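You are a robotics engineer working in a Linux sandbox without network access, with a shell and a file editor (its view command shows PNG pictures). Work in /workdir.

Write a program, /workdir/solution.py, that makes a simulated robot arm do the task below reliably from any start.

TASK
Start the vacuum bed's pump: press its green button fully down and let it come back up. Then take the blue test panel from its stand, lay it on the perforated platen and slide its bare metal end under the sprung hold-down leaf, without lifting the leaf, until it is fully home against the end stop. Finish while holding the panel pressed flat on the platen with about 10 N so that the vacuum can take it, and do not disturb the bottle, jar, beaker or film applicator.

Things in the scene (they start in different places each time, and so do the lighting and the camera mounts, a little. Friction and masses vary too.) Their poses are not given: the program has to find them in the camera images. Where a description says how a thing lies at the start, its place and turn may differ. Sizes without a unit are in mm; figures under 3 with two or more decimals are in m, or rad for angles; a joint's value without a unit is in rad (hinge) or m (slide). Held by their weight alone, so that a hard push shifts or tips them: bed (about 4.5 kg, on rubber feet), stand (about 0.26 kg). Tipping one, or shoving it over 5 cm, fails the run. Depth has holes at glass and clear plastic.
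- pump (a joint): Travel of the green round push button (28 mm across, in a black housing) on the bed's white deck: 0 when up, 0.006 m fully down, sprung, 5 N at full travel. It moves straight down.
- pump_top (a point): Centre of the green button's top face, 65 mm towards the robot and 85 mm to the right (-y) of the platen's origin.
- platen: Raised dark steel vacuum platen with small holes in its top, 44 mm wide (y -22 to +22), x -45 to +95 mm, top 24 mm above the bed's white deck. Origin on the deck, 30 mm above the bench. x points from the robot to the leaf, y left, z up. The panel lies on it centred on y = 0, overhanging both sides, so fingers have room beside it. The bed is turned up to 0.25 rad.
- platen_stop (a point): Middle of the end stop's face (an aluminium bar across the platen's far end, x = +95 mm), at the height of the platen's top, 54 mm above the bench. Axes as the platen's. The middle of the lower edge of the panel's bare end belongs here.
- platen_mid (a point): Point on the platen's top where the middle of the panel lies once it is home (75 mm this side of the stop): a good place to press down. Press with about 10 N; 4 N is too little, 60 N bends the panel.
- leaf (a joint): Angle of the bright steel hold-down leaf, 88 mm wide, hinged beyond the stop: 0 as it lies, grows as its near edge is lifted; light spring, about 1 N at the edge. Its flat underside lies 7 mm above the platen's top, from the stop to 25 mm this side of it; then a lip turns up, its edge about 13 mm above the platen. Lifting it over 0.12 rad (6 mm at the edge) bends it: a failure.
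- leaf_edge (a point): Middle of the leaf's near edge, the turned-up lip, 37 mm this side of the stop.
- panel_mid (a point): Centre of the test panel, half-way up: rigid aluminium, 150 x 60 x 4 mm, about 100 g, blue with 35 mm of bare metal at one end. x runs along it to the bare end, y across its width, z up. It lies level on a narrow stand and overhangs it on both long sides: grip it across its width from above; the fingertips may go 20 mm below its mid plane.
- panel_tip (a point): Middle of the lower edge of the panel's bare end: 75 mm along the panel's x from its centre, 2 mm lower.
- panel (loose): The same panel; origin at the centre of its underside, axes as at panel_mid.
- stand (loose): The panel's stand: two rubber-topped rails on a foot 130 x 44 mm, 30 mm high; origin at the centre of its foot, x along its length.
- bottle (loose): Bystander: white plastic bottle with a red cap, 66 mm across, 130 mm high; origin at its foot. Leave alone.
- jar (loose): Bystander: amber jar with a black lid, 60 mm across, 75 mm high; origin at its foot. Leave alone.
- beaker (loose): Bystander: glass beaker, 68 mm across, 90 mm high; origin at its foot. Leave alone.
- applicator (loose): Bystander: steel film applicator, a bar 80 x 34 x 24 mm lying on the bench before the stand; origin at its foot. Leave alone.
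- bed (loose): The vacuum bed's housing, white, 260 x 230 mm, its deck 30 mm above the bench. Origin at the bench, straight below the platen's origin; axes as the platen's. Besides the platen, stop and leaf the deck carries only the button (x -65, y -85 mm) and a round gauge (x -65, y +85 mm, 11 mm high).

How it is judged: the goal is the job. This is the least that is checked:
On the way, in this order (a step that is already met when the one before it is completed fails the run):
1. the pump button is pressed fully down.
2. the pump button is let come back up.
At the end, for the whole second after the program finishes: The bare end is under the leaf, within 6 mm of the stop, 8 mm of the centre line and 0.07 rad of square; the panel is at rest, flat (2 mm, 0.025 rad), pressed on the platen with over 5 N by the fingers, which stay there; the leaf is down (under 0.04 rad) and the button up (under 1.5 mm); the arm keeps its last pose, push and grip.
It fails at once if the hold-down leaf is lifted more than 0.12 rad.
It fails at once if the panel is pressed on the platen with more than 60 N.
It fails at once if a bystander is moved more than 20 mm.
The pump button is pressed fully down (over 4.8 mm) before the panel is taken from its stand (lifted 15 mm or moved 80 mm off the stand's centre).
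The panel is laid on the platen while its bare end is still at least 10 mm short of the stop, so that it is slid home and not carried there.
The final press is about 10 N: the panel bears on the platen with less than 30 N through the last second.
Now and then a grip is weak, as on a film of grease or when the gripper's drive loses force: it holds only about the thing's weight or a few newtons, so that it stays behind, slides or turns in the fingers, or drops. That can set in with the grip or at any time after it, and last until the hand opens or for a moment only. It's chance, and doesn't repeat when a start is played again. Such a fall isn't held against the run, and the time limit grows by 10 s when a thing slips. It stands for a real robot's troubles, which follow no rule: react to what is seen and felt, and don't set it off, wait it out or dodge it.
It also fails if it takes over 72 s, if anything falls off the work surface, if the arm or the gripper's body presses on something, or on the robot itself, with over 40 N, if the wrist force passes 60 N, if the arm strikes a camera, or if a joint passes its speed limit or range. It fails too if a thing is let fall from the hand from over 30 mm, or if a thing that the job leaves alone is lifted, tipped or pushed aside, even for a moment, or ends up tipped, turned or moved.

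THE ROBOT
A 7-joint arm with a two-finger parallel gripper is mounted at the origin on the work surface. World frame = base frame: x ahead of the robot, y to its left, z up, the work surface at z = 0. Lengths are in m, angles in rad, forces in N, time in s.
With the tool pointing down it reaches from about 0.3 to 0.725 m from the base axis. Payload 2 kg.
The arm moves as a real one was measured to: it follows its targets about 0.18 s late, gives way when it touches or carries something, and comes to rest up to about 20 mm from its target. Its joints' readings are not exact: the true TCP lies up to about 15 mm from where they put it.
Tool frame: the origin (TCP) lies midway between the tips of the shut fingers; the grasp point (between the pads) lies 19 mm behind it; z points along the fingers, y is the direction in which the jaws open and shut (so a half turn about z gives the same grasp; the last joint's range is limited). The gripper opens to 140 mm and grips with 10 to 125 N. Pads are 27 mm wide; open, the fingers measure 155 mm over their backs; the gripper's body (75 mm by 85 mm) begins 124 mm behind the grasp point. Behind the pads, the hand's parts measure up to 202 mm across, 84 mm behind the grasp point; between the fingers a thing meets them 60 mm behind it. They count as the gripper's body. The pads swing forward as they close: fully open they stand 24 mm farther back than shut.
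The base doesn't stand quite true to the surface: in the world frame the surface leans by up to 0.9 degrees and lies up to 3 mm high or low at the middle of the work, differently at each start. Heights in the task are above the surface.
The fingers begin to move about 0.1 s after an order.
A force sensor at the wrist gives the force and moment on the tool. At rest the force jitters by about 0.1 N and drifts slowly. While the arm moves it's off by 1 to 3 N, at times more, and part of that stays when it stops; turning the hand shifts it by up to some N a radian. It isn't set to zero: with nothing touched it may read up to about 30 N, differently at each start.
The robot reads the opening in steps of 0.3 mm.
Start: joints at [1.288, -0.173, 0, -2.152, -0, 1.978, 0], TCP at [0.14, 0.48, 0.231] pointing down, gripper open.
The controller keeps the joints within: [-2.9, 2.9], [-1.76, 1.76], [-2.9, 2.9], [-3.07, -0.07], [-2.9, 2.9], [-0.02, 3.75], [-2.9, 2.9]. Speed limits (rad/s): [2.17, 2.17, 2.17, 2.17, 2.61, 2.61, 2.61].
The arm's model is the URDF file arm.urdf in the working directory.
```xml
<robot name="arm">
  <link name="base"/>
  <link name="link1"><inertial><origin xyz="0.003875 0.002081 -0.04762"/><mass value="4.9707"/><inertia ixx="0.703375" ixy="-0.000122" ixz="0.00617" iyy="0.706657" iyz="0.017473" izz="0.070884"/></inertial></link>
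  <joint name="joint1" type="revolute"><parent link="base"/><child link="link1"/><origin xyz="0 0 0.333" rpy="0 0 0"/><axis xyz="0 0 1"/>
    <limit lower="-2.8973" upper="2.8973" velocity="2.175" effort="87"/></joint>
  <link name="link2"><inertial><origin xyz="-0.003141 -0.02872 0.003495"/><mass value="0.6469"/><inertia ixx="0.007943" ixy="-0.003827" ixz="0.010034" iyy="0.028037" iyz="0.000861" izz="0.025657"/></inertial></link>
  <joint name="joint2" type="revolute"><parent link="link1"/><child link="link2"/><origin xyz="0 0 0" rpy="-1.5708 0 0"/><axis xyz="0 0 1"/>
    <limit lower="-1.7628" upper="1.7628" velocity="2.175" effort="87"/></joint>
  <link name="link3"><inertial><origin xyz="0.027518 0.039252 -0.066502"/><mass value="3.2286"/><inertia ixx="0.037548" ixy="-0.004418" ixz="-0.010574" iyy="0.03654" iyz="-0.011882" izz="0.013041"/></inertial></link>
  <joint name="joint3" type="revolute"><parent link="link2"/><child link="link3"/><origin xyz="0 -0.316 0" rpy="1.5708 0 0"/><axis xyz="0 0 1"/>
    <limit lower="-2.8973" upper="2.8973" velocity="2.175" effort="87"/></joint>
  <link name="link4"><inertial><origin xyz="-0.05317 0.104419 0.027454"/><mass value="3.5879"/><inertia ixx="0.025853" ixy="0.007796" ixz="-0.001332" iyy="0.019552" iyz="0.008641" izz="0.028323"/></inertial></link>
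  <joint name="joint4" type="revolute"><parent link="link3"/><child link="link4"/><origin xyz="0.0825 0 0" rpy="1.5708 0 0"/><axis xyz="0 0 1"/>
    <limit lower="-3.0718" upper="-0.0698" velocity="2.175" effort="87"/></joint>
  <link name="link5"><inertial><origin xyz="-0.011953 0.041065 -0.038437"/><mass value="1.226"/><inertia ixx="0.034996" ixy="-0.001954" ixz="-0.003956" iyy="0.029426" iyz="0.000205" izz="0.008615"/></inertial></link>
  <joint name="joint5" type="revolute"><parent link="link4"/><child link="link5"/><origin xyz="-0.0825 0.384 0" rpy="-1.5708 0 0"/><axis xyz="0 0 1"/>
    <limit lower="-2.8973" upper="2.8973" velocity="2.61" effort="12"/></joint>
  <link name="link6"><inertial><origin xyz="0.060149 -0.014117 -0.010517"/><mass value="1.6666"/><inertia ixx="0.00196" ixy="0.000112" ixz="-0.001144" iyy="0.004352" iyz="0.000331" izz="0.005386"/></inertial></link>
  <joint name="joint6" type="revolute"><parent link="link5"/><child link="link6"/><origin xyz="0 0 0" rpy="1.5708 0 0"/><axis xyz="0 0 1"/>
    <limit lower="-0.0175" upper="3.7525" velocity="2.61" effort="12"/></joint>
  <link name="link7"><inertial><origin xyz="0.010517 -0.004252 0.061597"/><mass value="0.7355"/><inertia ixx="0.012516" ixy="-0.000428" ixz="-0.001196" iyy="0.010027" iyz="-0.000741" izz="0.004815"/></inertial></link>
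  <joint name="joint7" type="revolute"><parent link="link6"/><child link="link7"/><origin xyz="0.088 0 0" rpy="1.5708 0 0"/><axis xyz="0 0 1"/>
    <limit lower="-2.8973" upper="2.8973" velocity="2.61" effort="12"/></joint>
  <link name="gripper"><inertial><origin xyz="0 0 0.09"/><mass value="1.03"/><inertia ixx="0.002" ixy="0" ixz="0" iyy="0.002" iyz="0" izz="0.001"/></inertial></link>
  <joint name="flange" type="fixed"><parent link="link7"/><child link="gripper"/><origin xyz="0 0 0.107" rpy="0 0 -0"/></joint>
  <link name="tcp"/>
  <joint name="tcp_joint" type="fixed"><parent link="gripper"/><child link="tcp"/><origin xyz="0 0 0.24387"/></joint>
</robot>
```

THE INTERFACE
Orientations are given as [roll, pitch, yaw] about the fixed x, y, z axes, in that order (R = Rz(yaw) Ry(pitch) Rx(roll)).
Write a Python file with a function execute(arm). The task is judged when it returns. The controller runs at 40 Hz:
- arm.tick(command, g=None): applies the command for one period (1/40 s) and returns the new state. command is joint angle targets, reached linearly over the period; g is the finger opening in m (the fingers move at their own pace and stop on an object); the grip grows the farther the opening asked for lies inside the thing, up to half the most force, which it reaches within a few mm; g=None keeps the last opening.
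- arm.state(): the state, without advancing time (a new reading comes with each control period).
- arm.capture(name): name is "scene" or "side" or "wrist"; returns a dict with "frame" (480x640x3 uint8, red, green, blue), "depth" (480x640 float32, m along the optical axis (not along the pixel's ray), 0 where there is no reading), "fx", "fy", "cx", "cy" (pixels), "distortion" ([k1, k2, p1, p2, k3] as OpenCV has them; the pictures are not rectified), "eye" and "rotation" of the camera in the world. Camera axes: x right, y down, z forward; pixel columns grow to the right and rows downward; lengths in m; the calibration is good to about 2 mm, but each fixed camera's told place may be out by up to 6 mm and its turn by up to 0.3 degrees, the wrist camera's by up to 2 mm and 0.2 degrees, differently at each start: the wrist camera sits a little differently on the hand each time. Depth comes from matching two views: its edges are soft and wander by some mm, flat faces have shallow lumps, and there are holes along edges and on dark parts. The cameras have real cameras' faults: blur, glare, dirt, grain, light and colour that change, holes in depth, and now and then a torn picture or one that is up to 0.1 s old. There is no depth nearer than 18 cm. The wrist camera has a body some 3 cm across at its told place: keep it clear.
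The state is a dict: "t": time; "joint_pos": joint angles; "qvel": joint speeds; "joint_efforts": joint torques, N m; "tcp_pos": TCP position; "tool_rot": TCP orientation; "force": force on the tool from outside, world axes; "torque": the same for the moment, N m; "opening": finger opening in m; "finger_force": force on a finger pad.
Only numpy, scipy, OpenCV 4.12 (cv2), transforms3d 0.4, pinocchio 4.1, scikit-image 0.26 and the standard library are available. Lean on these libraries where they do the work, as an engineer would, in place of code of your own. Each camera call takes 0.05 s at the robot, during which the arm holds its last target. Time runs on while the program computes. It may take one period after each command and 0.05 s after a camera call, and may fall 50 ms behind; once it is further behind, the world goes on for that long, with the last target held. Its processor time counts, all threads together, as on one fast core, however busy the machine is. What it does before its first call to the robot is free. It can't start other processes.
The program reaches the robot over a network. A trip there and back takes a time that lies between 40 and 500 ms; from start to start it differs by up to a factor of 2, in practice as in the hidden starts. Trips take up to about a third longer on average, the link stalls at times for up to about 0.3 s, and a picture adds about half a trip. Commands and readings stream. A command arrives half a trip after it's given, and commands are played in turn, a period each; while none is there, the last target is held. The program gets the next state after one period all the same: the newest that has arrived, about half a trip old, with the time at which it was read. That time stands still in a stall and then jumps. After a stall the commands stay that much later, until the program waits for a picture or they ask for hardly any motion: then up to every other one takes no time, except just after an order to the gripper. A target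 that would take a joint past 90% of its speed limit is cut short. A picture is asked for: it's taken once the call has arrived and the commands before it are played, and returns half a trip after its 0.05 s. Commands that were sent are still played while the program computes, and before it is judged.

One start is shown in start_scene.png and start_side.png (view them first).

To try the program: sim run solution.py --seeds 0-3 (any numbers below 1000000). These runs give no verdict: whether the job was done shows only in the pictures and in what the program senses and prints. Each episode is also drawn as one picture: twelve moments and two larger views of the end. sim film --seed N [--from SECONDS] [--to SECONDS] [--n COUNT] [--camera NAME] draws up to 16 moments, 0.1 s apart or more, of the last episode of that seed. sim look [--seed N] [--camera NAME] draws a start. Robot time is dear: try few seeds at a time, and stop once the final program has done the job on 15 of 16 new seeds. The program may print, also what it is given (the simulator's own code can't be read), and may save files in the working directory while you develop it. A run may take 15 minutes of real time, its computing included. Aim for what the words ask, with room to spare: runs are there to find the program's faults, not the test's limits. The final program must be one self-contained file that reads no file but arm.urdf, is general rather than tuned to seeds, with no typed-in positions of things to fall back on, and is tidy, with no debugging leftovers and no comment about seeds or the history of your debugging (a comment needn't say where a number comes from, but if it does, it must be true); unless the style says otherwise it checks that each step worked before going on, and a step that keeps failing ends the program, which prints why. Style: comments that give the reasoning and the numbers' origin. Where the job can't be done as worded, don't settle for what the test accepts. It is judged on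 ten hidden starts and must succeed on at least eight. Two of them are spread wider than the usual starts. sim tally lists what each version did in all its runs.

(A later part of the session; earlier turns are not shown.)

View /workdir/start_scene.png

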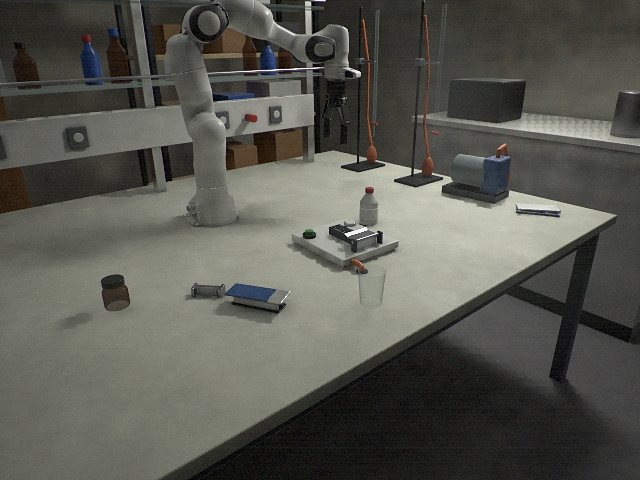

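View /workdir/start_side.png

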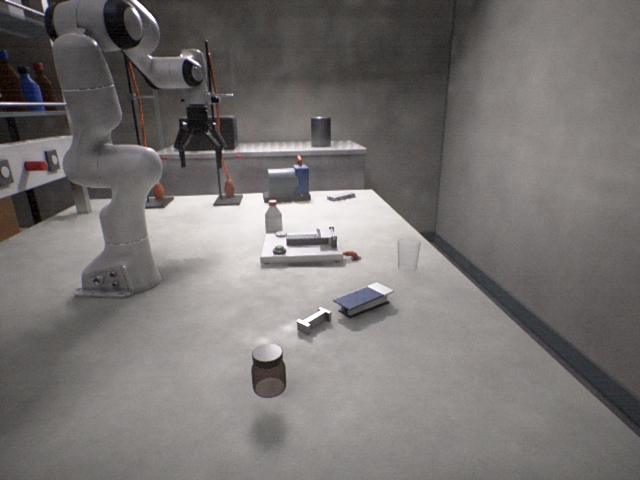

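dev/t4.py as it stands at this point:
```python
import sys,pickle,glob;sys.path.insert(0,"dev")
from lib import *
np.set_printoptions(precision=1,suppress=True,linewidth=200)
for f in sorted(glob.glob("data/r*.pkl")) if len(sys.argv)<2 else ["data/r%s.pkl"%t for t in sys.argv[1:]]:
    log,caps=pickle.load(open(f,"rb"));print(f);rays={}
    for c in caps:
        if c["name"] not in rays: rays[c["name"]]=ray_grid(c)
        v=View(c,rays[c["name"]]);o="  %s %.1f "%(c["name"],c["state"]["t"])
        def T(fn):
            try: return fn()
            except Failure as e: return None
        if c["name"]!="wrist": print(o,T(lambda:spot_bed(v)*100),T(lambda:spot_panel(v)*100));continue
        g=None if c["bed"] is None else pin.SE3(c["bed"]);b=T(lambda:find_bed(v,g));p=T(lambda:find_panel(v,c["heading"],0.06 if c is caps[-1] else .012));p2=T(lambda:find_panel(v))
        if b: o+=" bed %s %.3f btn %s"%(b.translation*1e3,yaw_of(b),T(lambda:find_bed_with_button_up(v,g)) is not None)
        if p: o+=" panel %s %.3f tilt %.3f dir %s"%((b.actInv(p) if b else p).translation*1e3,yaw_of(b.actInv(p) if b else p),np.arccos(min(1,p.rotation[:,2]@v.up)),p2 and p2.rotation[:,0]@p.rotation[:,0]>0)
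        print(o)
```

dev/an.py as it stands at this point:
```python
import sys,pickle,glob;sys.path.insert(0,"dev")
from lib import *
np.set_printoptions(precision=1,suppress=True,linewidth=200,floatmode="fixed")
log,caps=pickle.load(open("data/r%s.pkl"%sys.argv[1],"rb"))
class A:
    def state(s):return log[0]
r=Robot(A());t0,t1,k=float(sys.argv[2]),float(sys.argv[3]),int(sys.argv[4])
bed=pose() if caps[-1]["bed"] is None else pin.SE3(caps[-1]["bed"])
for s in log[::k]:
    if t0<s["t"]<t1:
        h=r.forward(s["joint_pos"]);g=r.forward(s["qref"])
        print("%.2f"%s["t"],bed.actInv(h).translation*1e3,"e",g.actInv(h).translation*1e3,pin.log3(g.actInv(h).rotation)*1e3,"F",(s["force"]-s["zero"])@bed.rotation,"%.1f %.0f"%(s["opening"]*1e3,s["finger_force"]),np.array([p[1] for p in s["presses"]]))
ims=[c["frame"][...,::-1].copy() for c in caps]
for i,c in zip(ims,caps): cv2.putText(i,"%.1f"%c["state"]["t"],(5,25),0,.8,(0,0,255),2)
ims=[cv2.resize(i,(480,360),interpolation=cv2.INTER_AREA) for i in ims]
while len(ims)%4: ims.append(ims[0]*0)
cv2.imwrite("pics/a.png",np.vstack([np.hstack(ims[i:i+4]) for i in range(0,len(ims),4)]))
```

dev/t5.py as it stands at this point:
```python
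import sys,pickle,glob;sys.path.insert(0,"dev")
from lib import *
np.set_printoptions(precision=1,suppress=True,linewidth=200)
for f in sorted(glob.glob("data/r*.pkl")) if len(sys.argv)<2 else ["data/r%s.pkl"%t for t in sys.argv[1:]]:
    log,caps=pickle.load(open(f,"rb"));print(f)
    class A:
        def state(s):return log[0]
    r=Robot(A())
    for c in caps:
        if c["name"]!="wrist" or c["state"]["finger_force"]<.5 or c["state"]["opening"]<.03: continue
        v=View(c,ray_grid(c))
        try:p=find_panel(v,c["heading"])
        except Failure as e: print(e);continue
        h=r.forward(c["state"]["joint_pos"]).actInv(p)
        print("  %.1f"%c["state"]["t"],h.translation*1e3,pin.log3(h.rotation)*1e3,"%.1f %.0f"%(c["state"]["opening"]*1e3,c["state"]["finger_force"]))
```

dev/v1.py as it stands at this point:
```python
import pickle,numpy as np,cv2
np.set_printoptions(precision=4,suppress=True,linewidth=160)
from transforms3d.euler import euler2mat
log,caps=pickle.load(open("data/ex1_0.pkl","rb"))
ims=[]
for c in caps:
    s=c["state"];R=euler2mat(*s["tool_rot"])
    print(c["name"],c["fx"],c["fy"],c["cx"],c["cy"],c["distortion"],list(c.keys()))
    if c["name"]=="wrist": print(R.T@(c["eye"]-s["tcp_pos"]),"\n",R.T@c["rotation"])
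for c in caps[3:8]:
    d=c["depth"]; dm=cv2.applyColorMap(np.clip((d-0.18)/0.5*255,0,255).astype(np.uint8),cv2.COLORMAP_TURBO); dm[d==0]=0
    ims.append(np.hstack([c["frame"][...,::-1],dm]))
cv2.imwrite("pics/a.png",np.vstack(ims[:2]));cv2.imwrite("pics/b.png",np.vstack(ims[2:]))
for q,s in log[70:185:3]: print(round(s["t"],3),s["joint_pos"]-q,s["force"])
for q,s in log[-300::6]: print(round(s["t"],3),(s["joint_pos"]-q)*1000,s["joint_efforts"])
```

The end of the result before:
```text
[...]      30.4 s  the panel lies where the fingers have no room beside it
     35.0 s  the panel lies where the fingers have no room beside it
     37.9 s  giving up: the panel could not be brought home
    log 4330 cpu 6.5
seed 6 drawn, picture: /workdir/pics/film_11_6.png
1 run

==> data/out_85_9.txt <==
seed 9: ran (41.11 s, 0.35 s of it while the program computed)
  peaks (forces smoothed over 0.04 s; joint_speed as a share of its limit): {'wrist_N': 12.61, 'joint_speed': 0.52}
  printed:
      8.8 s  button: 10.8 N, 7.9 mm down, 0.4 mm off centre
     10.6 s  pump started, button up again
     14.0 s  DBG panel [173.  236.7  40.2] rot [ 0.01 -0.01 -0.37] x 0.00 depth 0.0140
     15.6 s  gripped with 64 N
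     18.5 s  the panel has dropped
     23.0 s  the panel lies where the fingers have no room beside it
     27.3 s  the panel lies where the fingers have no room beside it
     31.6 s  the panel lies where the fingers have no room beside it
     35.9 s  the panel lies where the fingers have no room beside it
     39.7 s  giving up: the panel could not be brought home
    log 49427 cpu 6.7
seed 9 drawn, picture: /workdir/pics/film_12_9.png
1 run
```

```bash
cd /workdir; export OPENBLAS_NUM_THREADS=1; python3 - <<'E'
import pickle,cv2,numpy as np
rows=[]
for t,ts in [("40074",[17,19,21,23.5]),("24782",[19.5,22.5,24,27]),("4330",[18,20,22,26]),("49427",[19.5,21.5,23,27])]:
    log,caps=pickle.load(open("data/r%s.pkl"%t,"rb"));caps=[c for c in caps if c["name"]=="wrist"]
    r=[]
    for x in ts:
        c=min(caps,key=lambda c:abs(c["state"]["t"]-x));i=c["frame"][...,::-1].copy();cv2.putText(i,"%s %.1f"%(t,c["state"]["t"]),(5,25),0,.8,(0,0,255),2);r.append(cv2.resize(i,(480,360),interpolation=cv2.INTER_AREA))
    rows.append(np.hstack(r))
cv2.imwrite("pics/b.png",np.vstack(rows))
E
python3 dev/t4.py 24782 4330 49427 40074| awk '$2>16 || NF==1'; python3 dev/t5.py 40074; python3 dev/an.py 40074 40 49 6
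```

View /workdir/pics/b.png

```text
data/r24782.pkl
  wrist 20.5  bed [511.7 123.8   7.9] -0.188 btn True
  wrist 20.8  bed [511.9 123.8   7.9] -0.185 btn True
  wrist 21.1  bed [511.7 123.9   8. ] -0.189 btn True
  wrist 22.3  bed [512.8 123.2   8.1] -0.186 btn True
  wrist 22.6  bed [512.7 123.2   8. ] -0.186 btn True
  wrist 22.9  bed [512.6 123.2   8. ] -0.188 btn True
  scene 23.1  [51.6 12.8  0.4] [22.7 17.9  0.6]
  wrist 25.3  bed [510.6 128.   12.7] -0.194 btn True panel [-259.9  -10.7    4. ] -0.180 tilt 0.001 dir True
  wrist 26.7  bed [510.9 126.8  12.8] -0.190 btn False panel [-260.    -8.6    3.9] -0.188 tilt 0.002 dir True
  wrist 27.8  bed [509.3 128.3  12.3] -0.187 btn True panel [-259.2   -9.9    3.9] -0.186 tilt 0.001 dir True
  wrist 29.5  bed [510.  127.6  12.5] -0.190 btn True panel [-259.8  -10.5    3.9] -0.196 tilt 0.003 dir True
  wrist 30.0  bed [510.3 127.5  12.4] -0.189 btn True panel [-259.7   -9.9    4. ] -0.185 tilt 0.002 dir True
  wrist 30.9  bed [509.3 128.1  12.4] -0.188 btn True panel [-259.4   -9.7    3.9] -0.185 tilt 0.004 dir True
  wrist 32.2  bed [509.9 128.1  12.4] -0.187 btn True panel [-259.1  -10.2    3.9] -0.185 tilt 0.003 dir True
  wrist 33.2  bed [509.3 128.3  12.3] -0.189 btn True panel [-259.6   -9.7    4. ] -0.179 tilt 0.003 dir True
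  wrist 34.5  panel [253.2 166.7  13.3] -0.370 tilt 0.003 dir True
  wrist 34.8  bed [510.1 128.3  12.4] -0.188 btn True panel [-259.3  -10.1    3.9] -0.183 tilt 0.005 dir True
  wrist 35.7  bed [509.3 128.1  12.3] -0.189 btn True panel [-259.8   -9.6    3.9] -0.178 tilt 0.002 dir True
data/r4330.pkl
  wrist 19.1  bed [502.5 257.9  12.2] -0.076 btn True panel [  13.1 -149.5    3.8] 0.044 tilt 0.005 dir True
  wrist 20.9  bed [504.6 253.5  10. ] -0.076 btn True panel [  12.7 -148.9    3.8] 0.045 tilt 0.002 dir True
  wrist 22.2  bed [500.1 255.3  10.5] -0.071 btn True panel [  14.  -147.7    3.5] 0.053 tilt 0.005 dir True
  wrist 23.5  bed [501.  254.8  10.1] -0.072 btn True panel [  13.9 -147.5    3.7] 0.060 tilt 0.003 dir True
  wrist 24.9  bed [504.9 253.6   9.9] -0.076 btn True panel [  12.5 -148.3    3.9] 0.063 tilt 0.003 dir True
  wrist 26.3  bed [500.  255.4  10.6] -0.070 btn True panel [  13.9 -147.3    3.4] 0.059 tilt 0.006 dir True
  wrist 27.6  bed [500.7 254.8  10. ] -0.072 btn True panel [  14.3 -147.9    3.7] 0.057 tilt 0.002 dir True
  wrist 29.0  bed [504.4 253.3   9.9] -0.075 btn True panel [  13.2 -147.9    3.8] 0.059 tilt 0.004 dir True
  wrist 30.4  bed [500.1 255.3  10.1] -0.072 btn True panel [  13.9 -145.9    3.6] 0.059 tilt 0.004 dir True
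  wrist 31.7  bed [501.  254.8  10.1] -0.074 btn True panel [  13.8 -147.6    3.8] 0.054 tilt 0.001 dir True
  wrist 32.3  bed [500.8 254.9  10. ] -0.072 btn True panel [  13.8 -147.3    3.8] 0.057 tilt 0.002 dir True
  wrist 33.7  bed [504.4 253.4   9.9] -0.074 btn True panel [  12.9 -148.5    3.9] 0.059 tilt 0.003 dir True
  wrist 35.0  bed [499.9 255.3  10. ] -0.070 btn True panel [  14.1 -147.4    3.7] 0.057 tilt 0.002 dir True
  wrist 36.2  bed [500.9 254.9  10. ] -0.074 btn True panel [  13.6 -147.8    3.8] 0.049 tilt 0.000 dir True
  wrist 37.9  bed [504.7 253.6   9.9] -0.076 btn True panel [  13.  -148.8    3.9] 0.053 tilt 0.002 dir True
data/r49427.pkl
  wrist 16.4  panel [630.4  59.2  52.6] -0.234 tilt 0.014 dir True
  wrist 20.5  bed [ 489.  -197.2    7.7] 0.127 btn True panel [-28.3  52.3  40.7] 0.090 tilt 0.222 dir True
  wrist 21.8  bed [ 489.9 -197.2    8.9] 0.125 btn True panel [-28.7  51.5  40.5] 0.075 tilt 0.222 dir True
  wrist 23.0  bed [ 486.7 -198.3    6.9] 0.127 btn True panel [-27.9  52.8  40.7] 0.079 tilt 0.222 dir True
  wrist 24.2  bed [ 486.9 -199.1    7. ] 0.123 btn True panel [-28.3  52.1  40.6] 0.079 tilt 0.225 dir True
  wrist 26.1  bed [ 489.8 -197.5    8.8] 0.124 btn True panel [-27.9  51.5  40.5] 0.086 tilt 0.225 dir True
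  wrist 27.3  bed [ 486.9 -198.2    6.8] 0.126 btn True panel [-28.2  52.6  40.7] 0.086 tilt 0.223 dir True
  wrist 28.5  bed [ 486.9 -198.9    7. ] 0.124 btn True panel [-28.   52.6  40.7] 0.090 tilt 0.221 dir True
  wrist 30.4  bed [ 489.9 -197.3    8.8] 0.124 btn True panel [-29.   51.3  40.5] 0.070 tilt 0.225 dir True
  wrist 31.6  bed [ 486.7 -198.1    6.8] 0.128 btn True panel [-28.1  52.2  40.6] 0.081 tilt 0.222 dir True
  wrist 32.9  bed [ 487.1 -198.9    7. ] 0.123 btn True panel [-28.7  52.7  40.7] 0.096 tilt 0.225 dir True
  wrist 34.8  bed [ 489.6 -197.3    8.8] 0.125 btn True panel [-28.2  51.   40.4] 0.080 tilt 0.225 dir True
  wrist 35.9  bed [ 486.9 -198.3    6.8] 0.126 btn True panel [-28.4  53.2  40.8] 0.096 tilt 0.223 dir True
  wrist 37.3  bed [ 486.9 -199.1    7. ] 0.124 btn True panel [-28.3  52.5  40.7] 0.083 tilt 0.221 dir True
  wrist 37.8  bed [ 486.8 -199.     7. ] 0.124 btn True panel [-28.1  52.5  40.7] 0.086 tilt 0.223 dir True
  wrist 39.7  bed [ 489.4 -197.2    8.8] 0.126 btn True panel [-28.   51.4  40.5] 0.081 tilt 0.226 dir True
data/r40074.pkl
  wrist 18.3  bed [440.5 306.4   8. ] 0.126 btn False panel [ -4.1 -92.3  47.6] 0.020 tilt 0.180 dir True
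  wrist 19.6  bed [442.6 303.9   7.2] 0.128 btn False panel [ -4.5 -92.7  47.5] 0.017 tilt 0.182 dir True
  wrist 21.1  bed [441.9 303.3   4.8] 0.128 btn False panel [ -4.3 -92.6  47.4] 0.025 tilt 0.182 dir True
  wrist 25.2  bed [441.4 303.4   5.1] 0.129 btn False panel [ -2.9 -94.   47.3] 0.028 tilt 0.180 dir True
  wrist 27.5  bed [442.3 303.7   7. ] 0.128 btn False panel [ -2.6 -93.4  47.3] 0.018 tilt 0.181 dir True
  wrist 28.7  bed [441.7 303.3   4.8] 0.129 btn False panel [ -2.7 -94.   47.2] 0.032 tilt 0.180 dir True
  wrist 31.1  bed [440.6 303.7   4.8] 0.132 btn False panel [  0.  -94.6  59.6] 0.035 tilt 0.173 dir True
  wrist 32.8  bed [439.9 307.5   7.9] 0.130 btn True panel [-25.5  -3.3 117.6] -0.012 tilt 0.016 dir True
  wrist 35.6  bed [438.2 307.9   7.4] 0.133 btn True panel [-25.4  -1.2  58.1] 0.004 tilt 0.003 dir True
  wrist 40.6  bed [439.6 306.8   6.5] 0.129 btn True panel [21.   0.6 58.1] 0.001 tilt 0.001 dir True
  wrist 47.6  bed [438.7 307.2   6.4] 0.131 btn True panel [20.9  0.5 58. ] -0.001 tilt 0.001 dir None
data/r40074.pkl
  14.0 [-0.3 -0.7 17.7] [-40.8  -4.8   3.1] 56.5 63
  31.1 [ 0.1 -0.6 16.6] [ 8.  -6.   4.5] 56.2 66
  32.8 [-0.1 -0.3 16.5] [ 9.3 -5.8 -3.6] 56.2 66
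  35.6 [-0.3 -0.9 16.6] [  7.3 -13.5   4.5] 56.2 66
40.03 [21.9  2.5 71.3] e [ 1.2  0.5 -0.1] [ 1.4 -1.7  0.2] F [0.1 0.2 1.3] 95.0 0 []
40.18 [21.6  2.3 74.5] e [0.9 0.3 3.1] [ 0.6 -0.2  0.1] F [ 0.0 -0.4  1.2] 95.0 0 []
40.61 [21.0  2.0 73.3] e [0.3 0.0 1.8] [-0.5  2.2  0.1] F [ 0.1 -0.2  0.9] 95.0 0 []
40.77 [20.3  1.6 72.4] e [0.3 1.6 2.4] [-5.5 25.3 -0.1] F [0.6 0.2 1.5] 92.5 0 []
40.92 [20.3  1.8 68.5] e [ 0.3  1.8 -1.5] [ 3.9  7.2 -0.1] F [-0.6 -0.4  0.3] 56.0 0 []
41.07 [19.7  1.5 67.5] e [-0.3  1.5 -2.5] [ 4.2  6.7 -0.0] F [ 0.2 -0.1  1.0] 18.6 0 []
41.22 [20.0  1.4 68.1] e [ 0.0  1.4 -0.5] [4.1 5.3 0.7] F [ 0.1 -0.1  0.7] 0.0 0 []
41.37 [19.9  1.1 68.1] e [-0.1  1.1  3.1] [3.2 4.8 1.8] F [0.1 0.1 1.5] 0.0 0 []
41.52 [19.1  0.3 66.3] e [-0.9  0.3  1.3] [2.2 3.8 2.5] F [0.1 0.1 1.2] 0.0 0 []
41.67 [19.2  0.0 66.3] e [-0.8  0.0  1.3] [1.3 3.1 2.3] F [0.0 0.2 1.1] 0.0 0 []
41.83 [19.4 -0.1 66.3] e [-0.6 -0.1  2.0] [0.5 2.5 1.8] F [-0.0 -0.0 -0.1] 0.0 0 []
41.85 [19.4 -0.2 66.3] e [-0.6 -0.2  6.8] [0.4 2.4 1.7] F [ 0.1 -0.2  0.1] 0.0 0 []
42.12 [19.1 -0.5 62.2] e [-0.8 -0.5  6.1] [-0.7  2.8  0.9] F [-0.2 -0.0 -0.2] 0.0 0 []
42.27 [19.3 -0.4 59.0] e [-0.7 -0.4  3.0] [-0.8  2.8  0.8] F [ 0.1 -0.2 -0.1] 0.0 0 [1.1]
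42.42 [19.8 -0.1 57.3] e [-0.2 -0.1  1.3] [0.1 0.9 0.7] F [-0.0 -0.3 -0.2] 0.0 0 [3.2]
42.57 [19.9 -0.1 57.2] e [-0.1 -0.1  1.2] [0.2 0.6 0.5] F [ 0.1 -0.2  0.2] 0.0 0 [5.3]
42.72 [19.0 -0.5 55.9] e [-1.0 -0.5 -0.1] [-0.7  2.2  0.3] F [-0.3 -0.6  4.7] 0.0 2 [7.2 0.0 0.0]
42.77 [19.1 -0.5 55.9] e [-0.9 -0.5 -0.1] [-0.8  2.1  0.2] F [-0.6 -0.4  4.1] 0.0 2 [ 7.7  0.0 -0.0]
43.01 [19.0 -0.5 55.8] e [-1.0 -0.5 -0.2] [-0.9  2.3  0.0] F [ 0.1 -0.0  6.8] 0.0 3 [ 8.2  0.1 -0.1]
43.17 [18.9 -0.5 55.8] e [-1.1 -0.5 -0.2] [-1.0  2.3 -0.0] F [-0.0 -0.0  7.1] 0.0 3 [ 8.9  0.3 -0.1]
43.32 [18.9 -0.6 55.7] e [-1.1 -0.6 -0.3] [-1.0  2.3 -0.0] F [-0.0 -0.2  8.0] 0.0 4 [ 9.4  0.5 -0.2]
43.47 [18.9 -0.6 55.7] e [-1.1 -0.6 -0.3] [-1.0  2.3 -0.1] F [-0.3 -0.1  8.8] 0.0 4 [ 9.8  0.7 -0.2]
43.62 [18.9 -0.6 55.7] e [-1.1 -0.6 -0.3] [-1.0  2.2 -0.1] F [-0.7 -0.3  9.4] 0.0 5 [10.1  0.8 -0.2]
43.77 [18.9 -0.6 55.7] e [-1.1 -0.6 -0.3] [-1.0  2.2 -0.1] F [-0.9 -0.2 10.1] 0.0 5 [10.2  0.9 -0.3]
43.92 [18.9 -0.6 55.7] e [-1.1 -0.6 -0.3] [-1.0  2.2 -0.1] F [-1.2 -0.2 10.3] 0.0 5 [10.2  0.9 -0.3]
44.07 [18.9 -0.6 55.7] e [-1.1 -0.6 -0.3] [-1.0  2.1 -0.1] F [-1.2 -0.3 10.7] 0.0 5 [10.1  0.8 -0.4]
44.22 [18.9 -0.6 55.7] e [-1.1 -0.6 -0.3] [-1.0  2.1 -0.1] F [-1.3 -0.4 11.0] 0.0 5 [ 9.9  0.8 -0.4]
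44.37 [19.0 -0.6 55.7] e [-1.0 -0.6 -0.3] [-1.0  2.1 -0.1] F [-1.4 -0.2 11.1] 0.0 5 [ 9.6  0.7 -0.5]
44.52 [19.0 -0.6 55.7] e [-1.0 -0.6 -0.3] [-1.0  2.1 -0.1] F [-1.6 -0.3 11.1] 0.0 5 [ 9.4  0.6 -0.6]
44.67 [19.0 -0.6 55.7] e [-1.0 -0.6 -0.3] [-1.0  2.1 -0.1] F [-1.4 -0.3 11.1] 0.0 5 [ 9.2  0.5 -0.6]
44.82 [18.9 -0.6 55.7] e [-1.1 -0.6 -0.3] [-1.0  2.1 -0.1] F [-1.4 -0.3 11.1] 0.0 5 [ 9.0  0.4 -0.7]
44.97 [19.0 -0.6 55.7] e [-1.0 -0.6 -0.3] [-1.0  2.1 -0.1] F [-1.4 -0.3 11.1] 0.0 6 [ 8.7  0.3 -0.8]
45.12 [19.0 -0.6 55.7] e [-1.0 -0.6 -0.3] [-1.0  2.1 -0.1] F [-1.4 -0.4 11.1] 0.0 6 [ 8.5  0.2 -0.8]
45.27 [18.9 -0.6 55.7] e [-1.1 -0.6 -0.3] [-1.0  2.1 -0.1] F [-1.5 -0.3 11.2] 0.0 6 [ 8.2  0.1 -0.9]
45.41 [19.0 -0.6 55.7] e [-1.0 -0.6 -0.3] [-1.0  2.1 -0.0] F [-1.6 -0.4 11.1] 0.0 6 [ 8.0  0.0 -1.0]
45.57 [19.0 -0.6 55.7] e [-1.0 -0.6 -0.3] [-1.0  2.1 -0.0] F [-1.4 -0.4 11.2] 0.0 6 [ 7.8 -0.1 -1.0]
45.72 [19.0 -0.6 55.7] e [-1.0 -0.6 -0.3] [-1.0  2.1 -0.0] F [-1.5 -0.1 11.1] 0.0 6 [ 7.5 -0.2 -1.1]
45.87 [19.0 -0.6 55.7] e [-1.0 -0.6 -0.3] [-1.0  2.1 -0.0] F [-1.6 -0.4 11.1] 0.0 6 [ 7.3 -0.3 -1.2]
46.02 [19.0 -0.6 55.7] e [-1.0 -0.6 -0.3] [-1.0  2.1 -0.0] F [-1.6 -0.4 11.2] 0.0 6 [ 7.0 -0.4 -1.2]
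46.17 [19.0 -0.6 55.7] e [-1.0 -0.6 -0.3] [-1.0  2.0 -0.0] F [-1.4 -0.4 11.1] 0.0 5 [ 6.8 -0.5 -1.3]
46.32 [19.0 -0.6 55.7] e [-1.0 -0.6 -0.3] [-0.8  1.7 -0.0] F [-1.3 -0.1 10.8] 0.0 5 [ 6.6 -0.6 -1.4]
46.47 [18.9 -0.6 55.7] e [-1.1 -0.6 -0.3] [-0.6  1.3 -0.0] F [-1.1 -0.2 10.6] 0.0 5 [ 6.4 -0.7 -1.4]
46.62 [18.9 -0.6 55.7] e [-1.1 -0.6 -0.3] [-0.4  0.9 -0.0] F [-1.3 -0.1 10.4] 0.0 5 [ 6.3 -0.7 -1.5]
46.77 [18.9 -0.6 55.7] e [-1.1 -0.6 -0.3] [-0.2  0.6 -0.0] F [-1.1 -0.0 10.5] 0.0 5 [ 6.2 -0.8 -1.5]
46.92 [18.9 -0.6 55.7] e [-1.1 -0.6 -0.3] [-0.1  0.4 -0.0] F [-1.1 -0.0 10.2] 0.0 5 [ 6.1 -0.8 -1.5]
47.07 [18.9 -0.6 55.7] e [-1.1 -0.6 -0.3] [-0.0  0.2 -0.0] F [-1.1 -0.2 10.2] 0.0 5 [ 6.1 -0.8 -1.5]
47.11 [18.9 -0.6 55.7] e [-1.1 -0.6 -0.3] [-0.0  0.2 -0.0] F [-1.1  0.1 10.2] 0.0 5 [ 6.1 -0.8 -1.5]
47.36 [18.9 -0.6 55.7] e [-1.1 -0.6 -0.3] [ 0.0  0.1 -0.0] F [-1.0 -0.2  9.9] 0.0 5 [ 6.1 -0.8 -1.5]
47.73 [18.9 -0.6 55.7] e [-1.1 -0.6 -0.3] [ 0.1  0.0 -0.0] F [-1.1 -0.1 10.0] 0.0 5 [ 6.1 -0.8 -1.5]
47.88 [18.9 -0.6 55.7] e [-1.1 -0.6 -0.3] [0.0 0.0 0.0] F [-1.1 -0.1 10.2] 0.0 5 [ 6.1 -0.8 -1.5]
48.03 [18.9 -0.6 55.7] e [-1.1 -0.6 -0.3] [0.0 0.0 0.0] F [-1.0 -0.2 10.1] 0.0 5 [ 6.1 -0.8 -1.5]
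```

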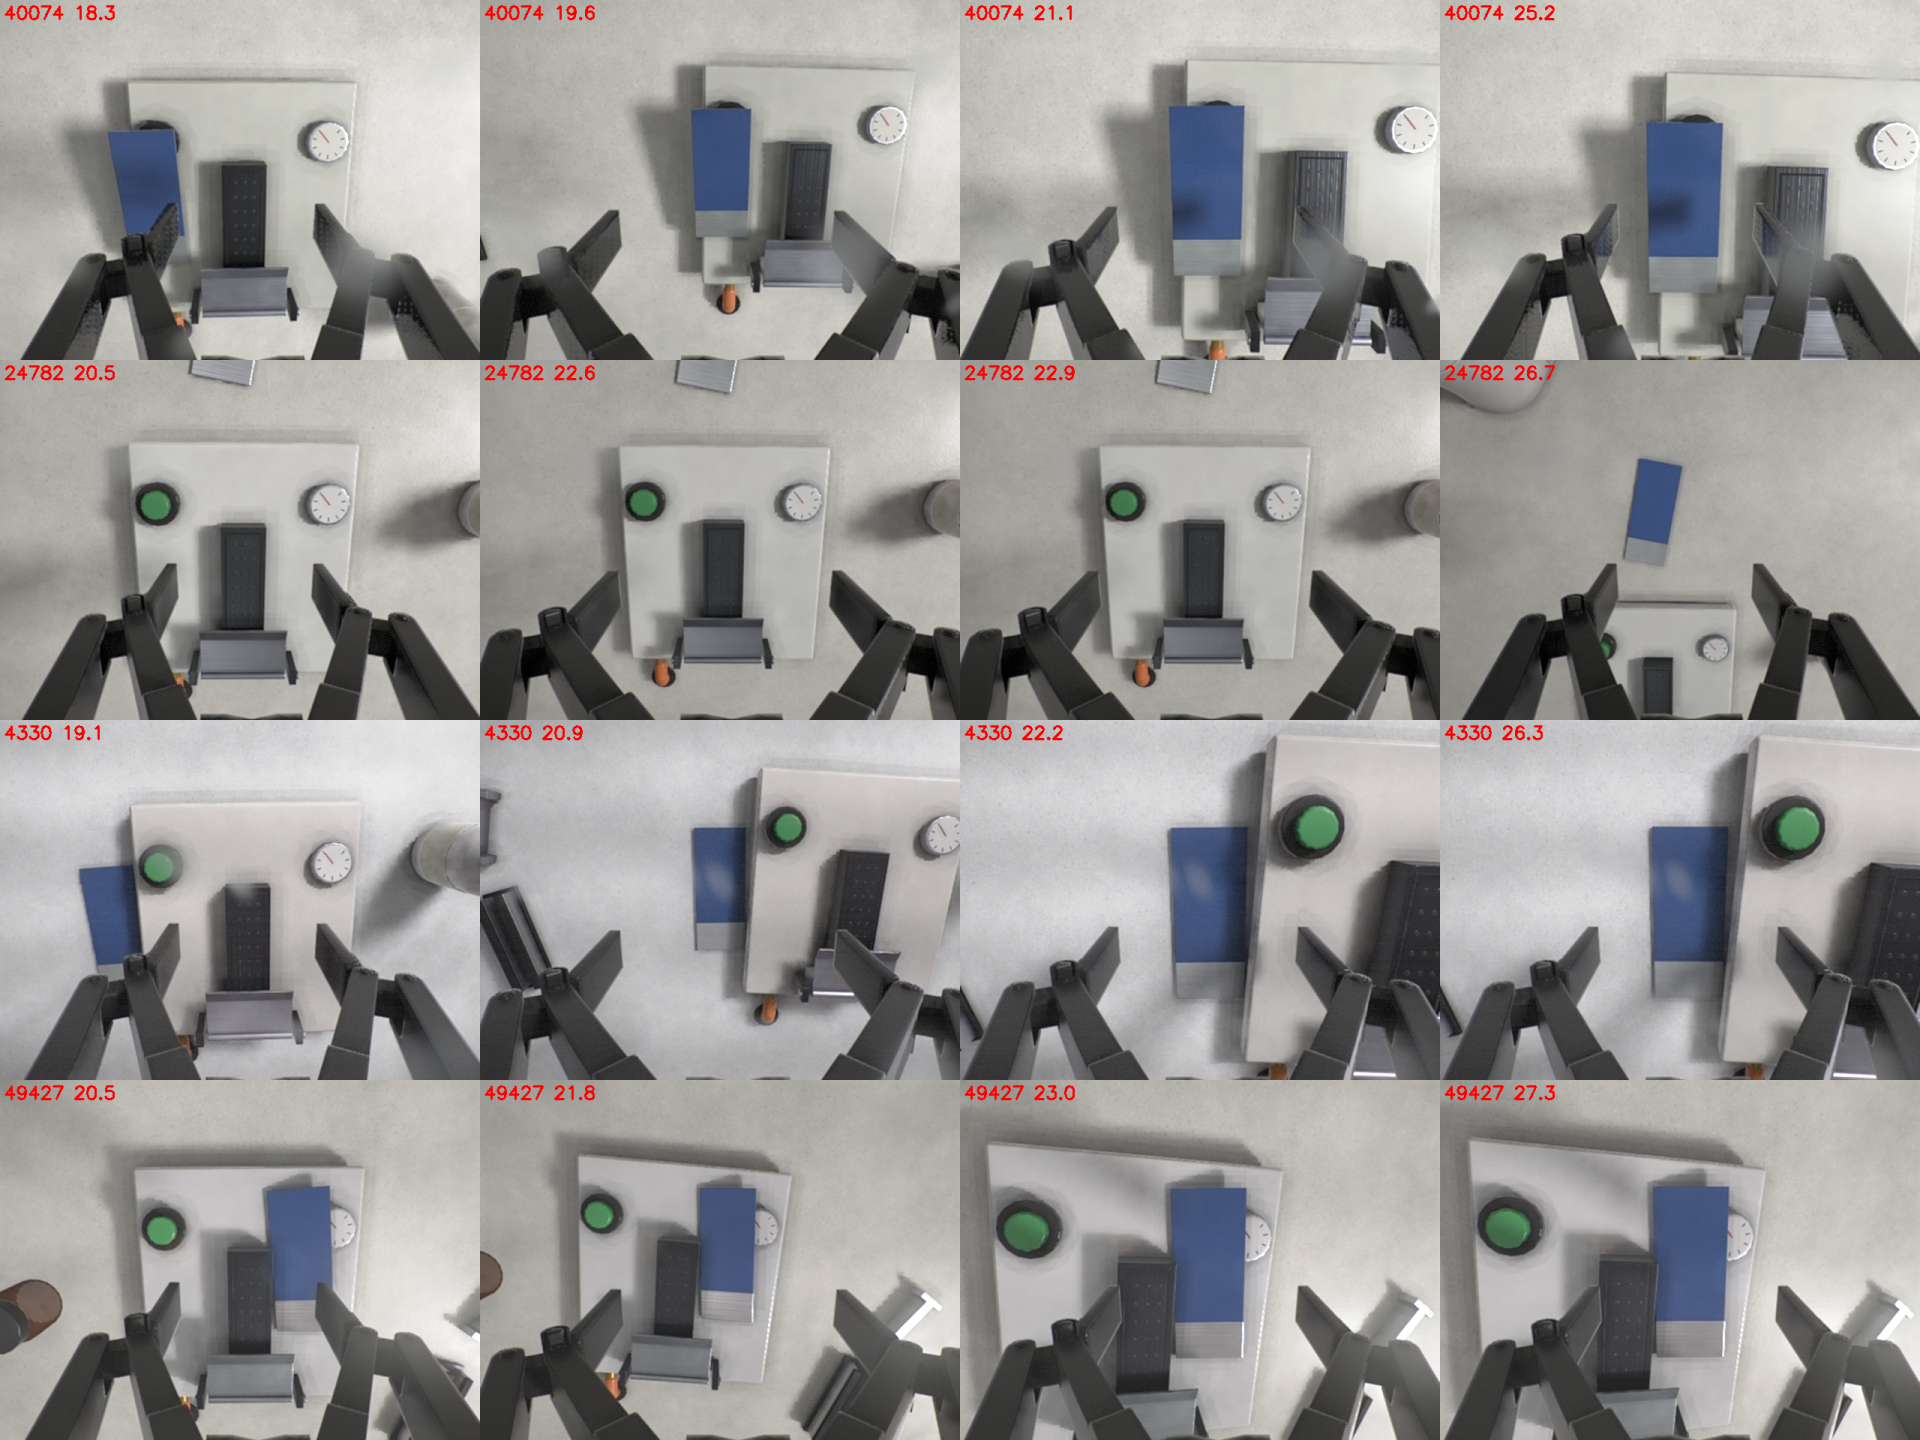

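```bash
cd /workdir; export OPENBLAS_NUM_THREADS=1; python3 dev/an.py 40074 22.2 24.5 3; python3 - <<'E'
import sys,pickle;sys.path.insert(0,"dev")
from lib import *
np.set_printoptions(precision=3,suppress=True,linewidth=200)
log,caps=pickle.load(open("data/r49427.pkl","rb"))
class A:
    def state(s):return log[0]
r=Robot(A())
for rad in (.26,.28,.3,.33,.7,.74):
  for z in (0,.05,.17): print(rad,z,r.inverse(pose(rad,0,z),np.array([0,0,0,-2.3,0,2.3,0])))
c=min(caps,key=lambda c:abs(c["state"]["t"]-23));v=View(c,ray_grid(c));p=find_panel(v,c["heading"]);print(pin.log3(pin.SE3(c["bed"]).actInv(p).rotation))
for x in np.arange(-.06,.061,.02):
    print(round(x,2),[np.percentile(v.patch(p,(x-.016,x+.016),ys),[50,90])*1e3 for ys in ((.034,.046),(-.046,-.034))])
E
```

```text
22.26 [ -6.3 -97.5  29.4] e [-0.6 -1.4 -0.3] [-2.6  1.2  0.0] F [-0.1 -0.4  0.3] 95.0 0 []
22.33 [ -6.3 -97.5  29.4] e [-0.6 -1.3 -0.3] [-2.6  1.2  0.1] F [-0.0 -0.3  0.3] 95.0 0 []
22.41 [ -6.3 -97.5  29.4] e [-0.6 -1.3 -0.3] [-2.6  1.2  0.2] F [ 0.0 -0.3  0.2] 94.1 0 []
22.48 [ -6.3 -97.4  29.4] e [-0.6 -1.2 -0.3] [-2.6  1.1  0.3] F [ 0.2 -0.3  0.1] 76.9 0 []
22.56 [ -6.2 -97.1  29.4] e [-0.5 -0.9 -0.3] [-2.2  0.9  0.4] F [-0.3 -1.2  1.3] 58.4 24 []
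22.63 [ -6.1 -97.0  29.5] e [-0.4 -0.8 -0.2] [-2.0  0.5  0.4] F [-0.0 -0.6  3.4] 56.2 66 []
22.71 [ -6.1 -97.0  29.5] e [-0.4 -0.8 -0.2] [-2.0  0.5  0.4] F [-0.0 -0.7  3.6] 56.2 66 []
22.77 [ -6.0 -97.0  29.5] e [-0.2 -0.8 -0.9] [-1.9  0.3  0.3] F [ 0.1 -0.7  2.2] 56.2 66 []
22.86 [ -6.0 -96.9  29.5] e [ 0.7 -0.7 -6.7] [-1.7  0.3  0.3] F [ 0.1 -0.6  0.4] 59.2 13 []
22.93 [ -5.9 -96.9  29.6] e [  2.0  -0.6 -13.8] [-1.6 -0.1  0.3] F [ 0.1 -0.4 -0.9] 59.7 3 []
23.00 [ -4.4 -96.4  32.1] e [  3.4  -0.1 -13.1] [-0.4 -4.6  0.6] F [ 0.2 -0.2 -2.3] 59.7 3 []
23.07 [ -3.3 -95.9  38.2] e [ 3.4  0.3 -6.9] [ 0.4 -6.3  1.1] F [-0.0 -0.5  1.2] 59.7 2 []
23.16 [ -3.3 -95.8  42.3] e [ 2.6  0.4 -2.8] [ 0.2 -3.9  1.5] F [ 0.1 -0.3  1.3] 51.4 0 []
23.23 [ -2.8 -95.5  43.6] e [ 2.9  0.7 -1.5] [ 0.5 -4.2  1.6] F [ 0.2 -0.4  0.5] 42.0 0 []
23.32 [ -2.5 -95.2  44.5] e [ 3.0  0.9 -0.6] [ 0.8 -4.4  1.6] F [ 0.1 -0.5  0.2] 42.0 0 []
23.38 [ -2.7 -95.2  44.7] e [ 2.8  0.9 -0.4] [ 0.8 -4.1  1.6] F [ 0.1 -0.3  0.2] 42.0 0 []
23.46 [ -2.9 -95.2  44.7] e [ 2.5  1.0 -0.4] [ 0.8 -3.5  1.7] F [ 0.2 -0.4  0.2] 42.0 0 []
23.52 [ -3.2 -95.2  44.7] e [ 2.3  0.9 -0.4] [ 0.6 -2.9  1.7] F [ 0.2 -0.5  0.0] 42.0 0 []
23.61 [ -3.4 -95.3  44.6] e [ 2.1  0.9 -0.5] [ 0.5 -2.2  1.6] F [ 0.1 -0.4  0.2] 42.0 0 []
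23.68 [ -3.6 -95.3  44.6] e [ 1.9  0.8 -0.6] [ 0.4 -1.6  1.6] F [ 0.0 -0.3  0.2] 42.0 0 []
23.76 [ -3.9 -95.4  44.5] e [ 1.6  0.8 -0.7] [ 0.3 -1.1  1.6] F [ 0.2 -0.3  0.2] 42.0 0 []
23.83 [ -4.1 -95.4  44.4] e [ 1.4  0.7 -0.8] [ 0.2 -0.6  1.5] F [ 0.2 -0.5  0.0] 42.0 0 []
23.91 [ -4.3 -95.5  44.4] e [ 1.2  0.7 -0.9] [ 0.2 -0.2  1.5] F [ 0.1 -0.5  0.3] 42.0 0 []
23.99 [ -4.5 -95.5  44.4] e [ 1.0  0.7 -0.9] [0.1 0.2 1.5] F [ 0.0 -0.5  0.3] 42.0 0 []
24.06 [ -4.7 -95.6  44.5] e [ 0.9  0.6 -0.9] [0.1 0.3 1.5] F [ 0.2 -0.5  0.1] 42.0 0 []
24.13 [ -4.8 -95.6  44.6] e [ 0.7  0.6 -0.8] [0.1 0.4 1.5] F [ 0.1 -0.5  0.2] 42.0 0 []
24.21 [ -5.0 -95.6  44.7] e [ 0.5  0.5 -0.7] [0.1 0.5 1.4] F [ 0.1 -0.3  0.2] 43.0 0 []
24.29 [ -5.1 -95.7  44.9] e [ 0.4  0.5 -0.6] [0.1 0.5 1.5] F [ 0.3 -0.4  0.4] 62.4 0 []
24.36 [ -5.2 -95.7  45.0] e [ 0.2  0.5 -0.4] [0.1 0.4 1.5] F [ 0.1 -0.2  0.4] 78.8 0 []
24.43 [ -5.3 -95.7  45.1] e [ 0.4  0.5 -2.1] [0.1 0.4 1.5] F [ 0.1 -0.3  0.3] 94.4 0 []
0.26 0 [-0.    -0.516  0.    -3.159 -0.     2.643 -0.   ]
0.26 0.05 [-0.    -0.742  0.    -3.122 -0.     2.379 -0.   ]
0.26 0.17 [-0.    -0.981  0.    -2.908 -0.     1.927 -0.   ]
0.28 0 [-0.    -0.431  0.    -3.097 -0.     2.666  0.   ]
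0.28 0.05 [-0.    -0.641  0.    -3.064 -0.     2.423 -0.   ]
0.28 0.17 [-0.    -0.889  0.    -2.865 -0.     1.975 -0.   ]
0.3 0 [-0.    -0.356  0.    -3.036 -0.     2.68   0.   ]
0.3 0.05 [-0.    -0.552  0.    -3.006 -0.     2.454 -0.   ]
0.3 0.17 [-0.    -0.803  0.    -2.819 -0.     2.016 -0.   ]
0.33 0 [-0.    -0.258  0.    -2.945 -0.     2.687  0.   ]
0.33 0.05 [-0.    -0.434  0.    -2.918 -0.     2.484 -0.   ]
0.33 0.17 [-0.    -0.682  0.    -2.747 -0.     2.065 -0.   ]
0.7 0 [ 0.     0.674  0.    -1.578 -0.     2.252  0.   ]
0.7 0.05 [ 0.     0.603  0.    -1.559 -0.     2.162  0.   ]
0.7 0.17 [ 0.     0.494  0.    -1.419 -0.     1.913 -0.   ]
0.74 0 [ 0.     0.808  0.    -1.342 -0.     2.149 -0.   ]
0.74 0.05 [ 0.     0.744  0.    -1.32  -0.     2.063 -0.   ]
0.74 0.17 [ 0.     0.662  0.    -1.147 -0.     1.809 -0.   ]
[0.219 0.019 0.078]
-0.06 [array([-19.461,  -9.104]), array([-2.059, -0.691])]
-0.04 [array([-9.391, -7.938]), array([-1.9  , -0.504])]
-0.02 [array([-9.769, -8.039]), array([14.406, 23.76 ])]
0.0 [array([-19.592, -16.04 ]), array([22.986, 24.316])]
0.02 [array([-19.626, -18.184]), array([22.98 , 24.365])]
0.04 [array([-19.372, -17.493]), array([23.181, 24.314])]
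0.06 [array([-19.282, -17.359]), array([23.235, 24.597])]
```

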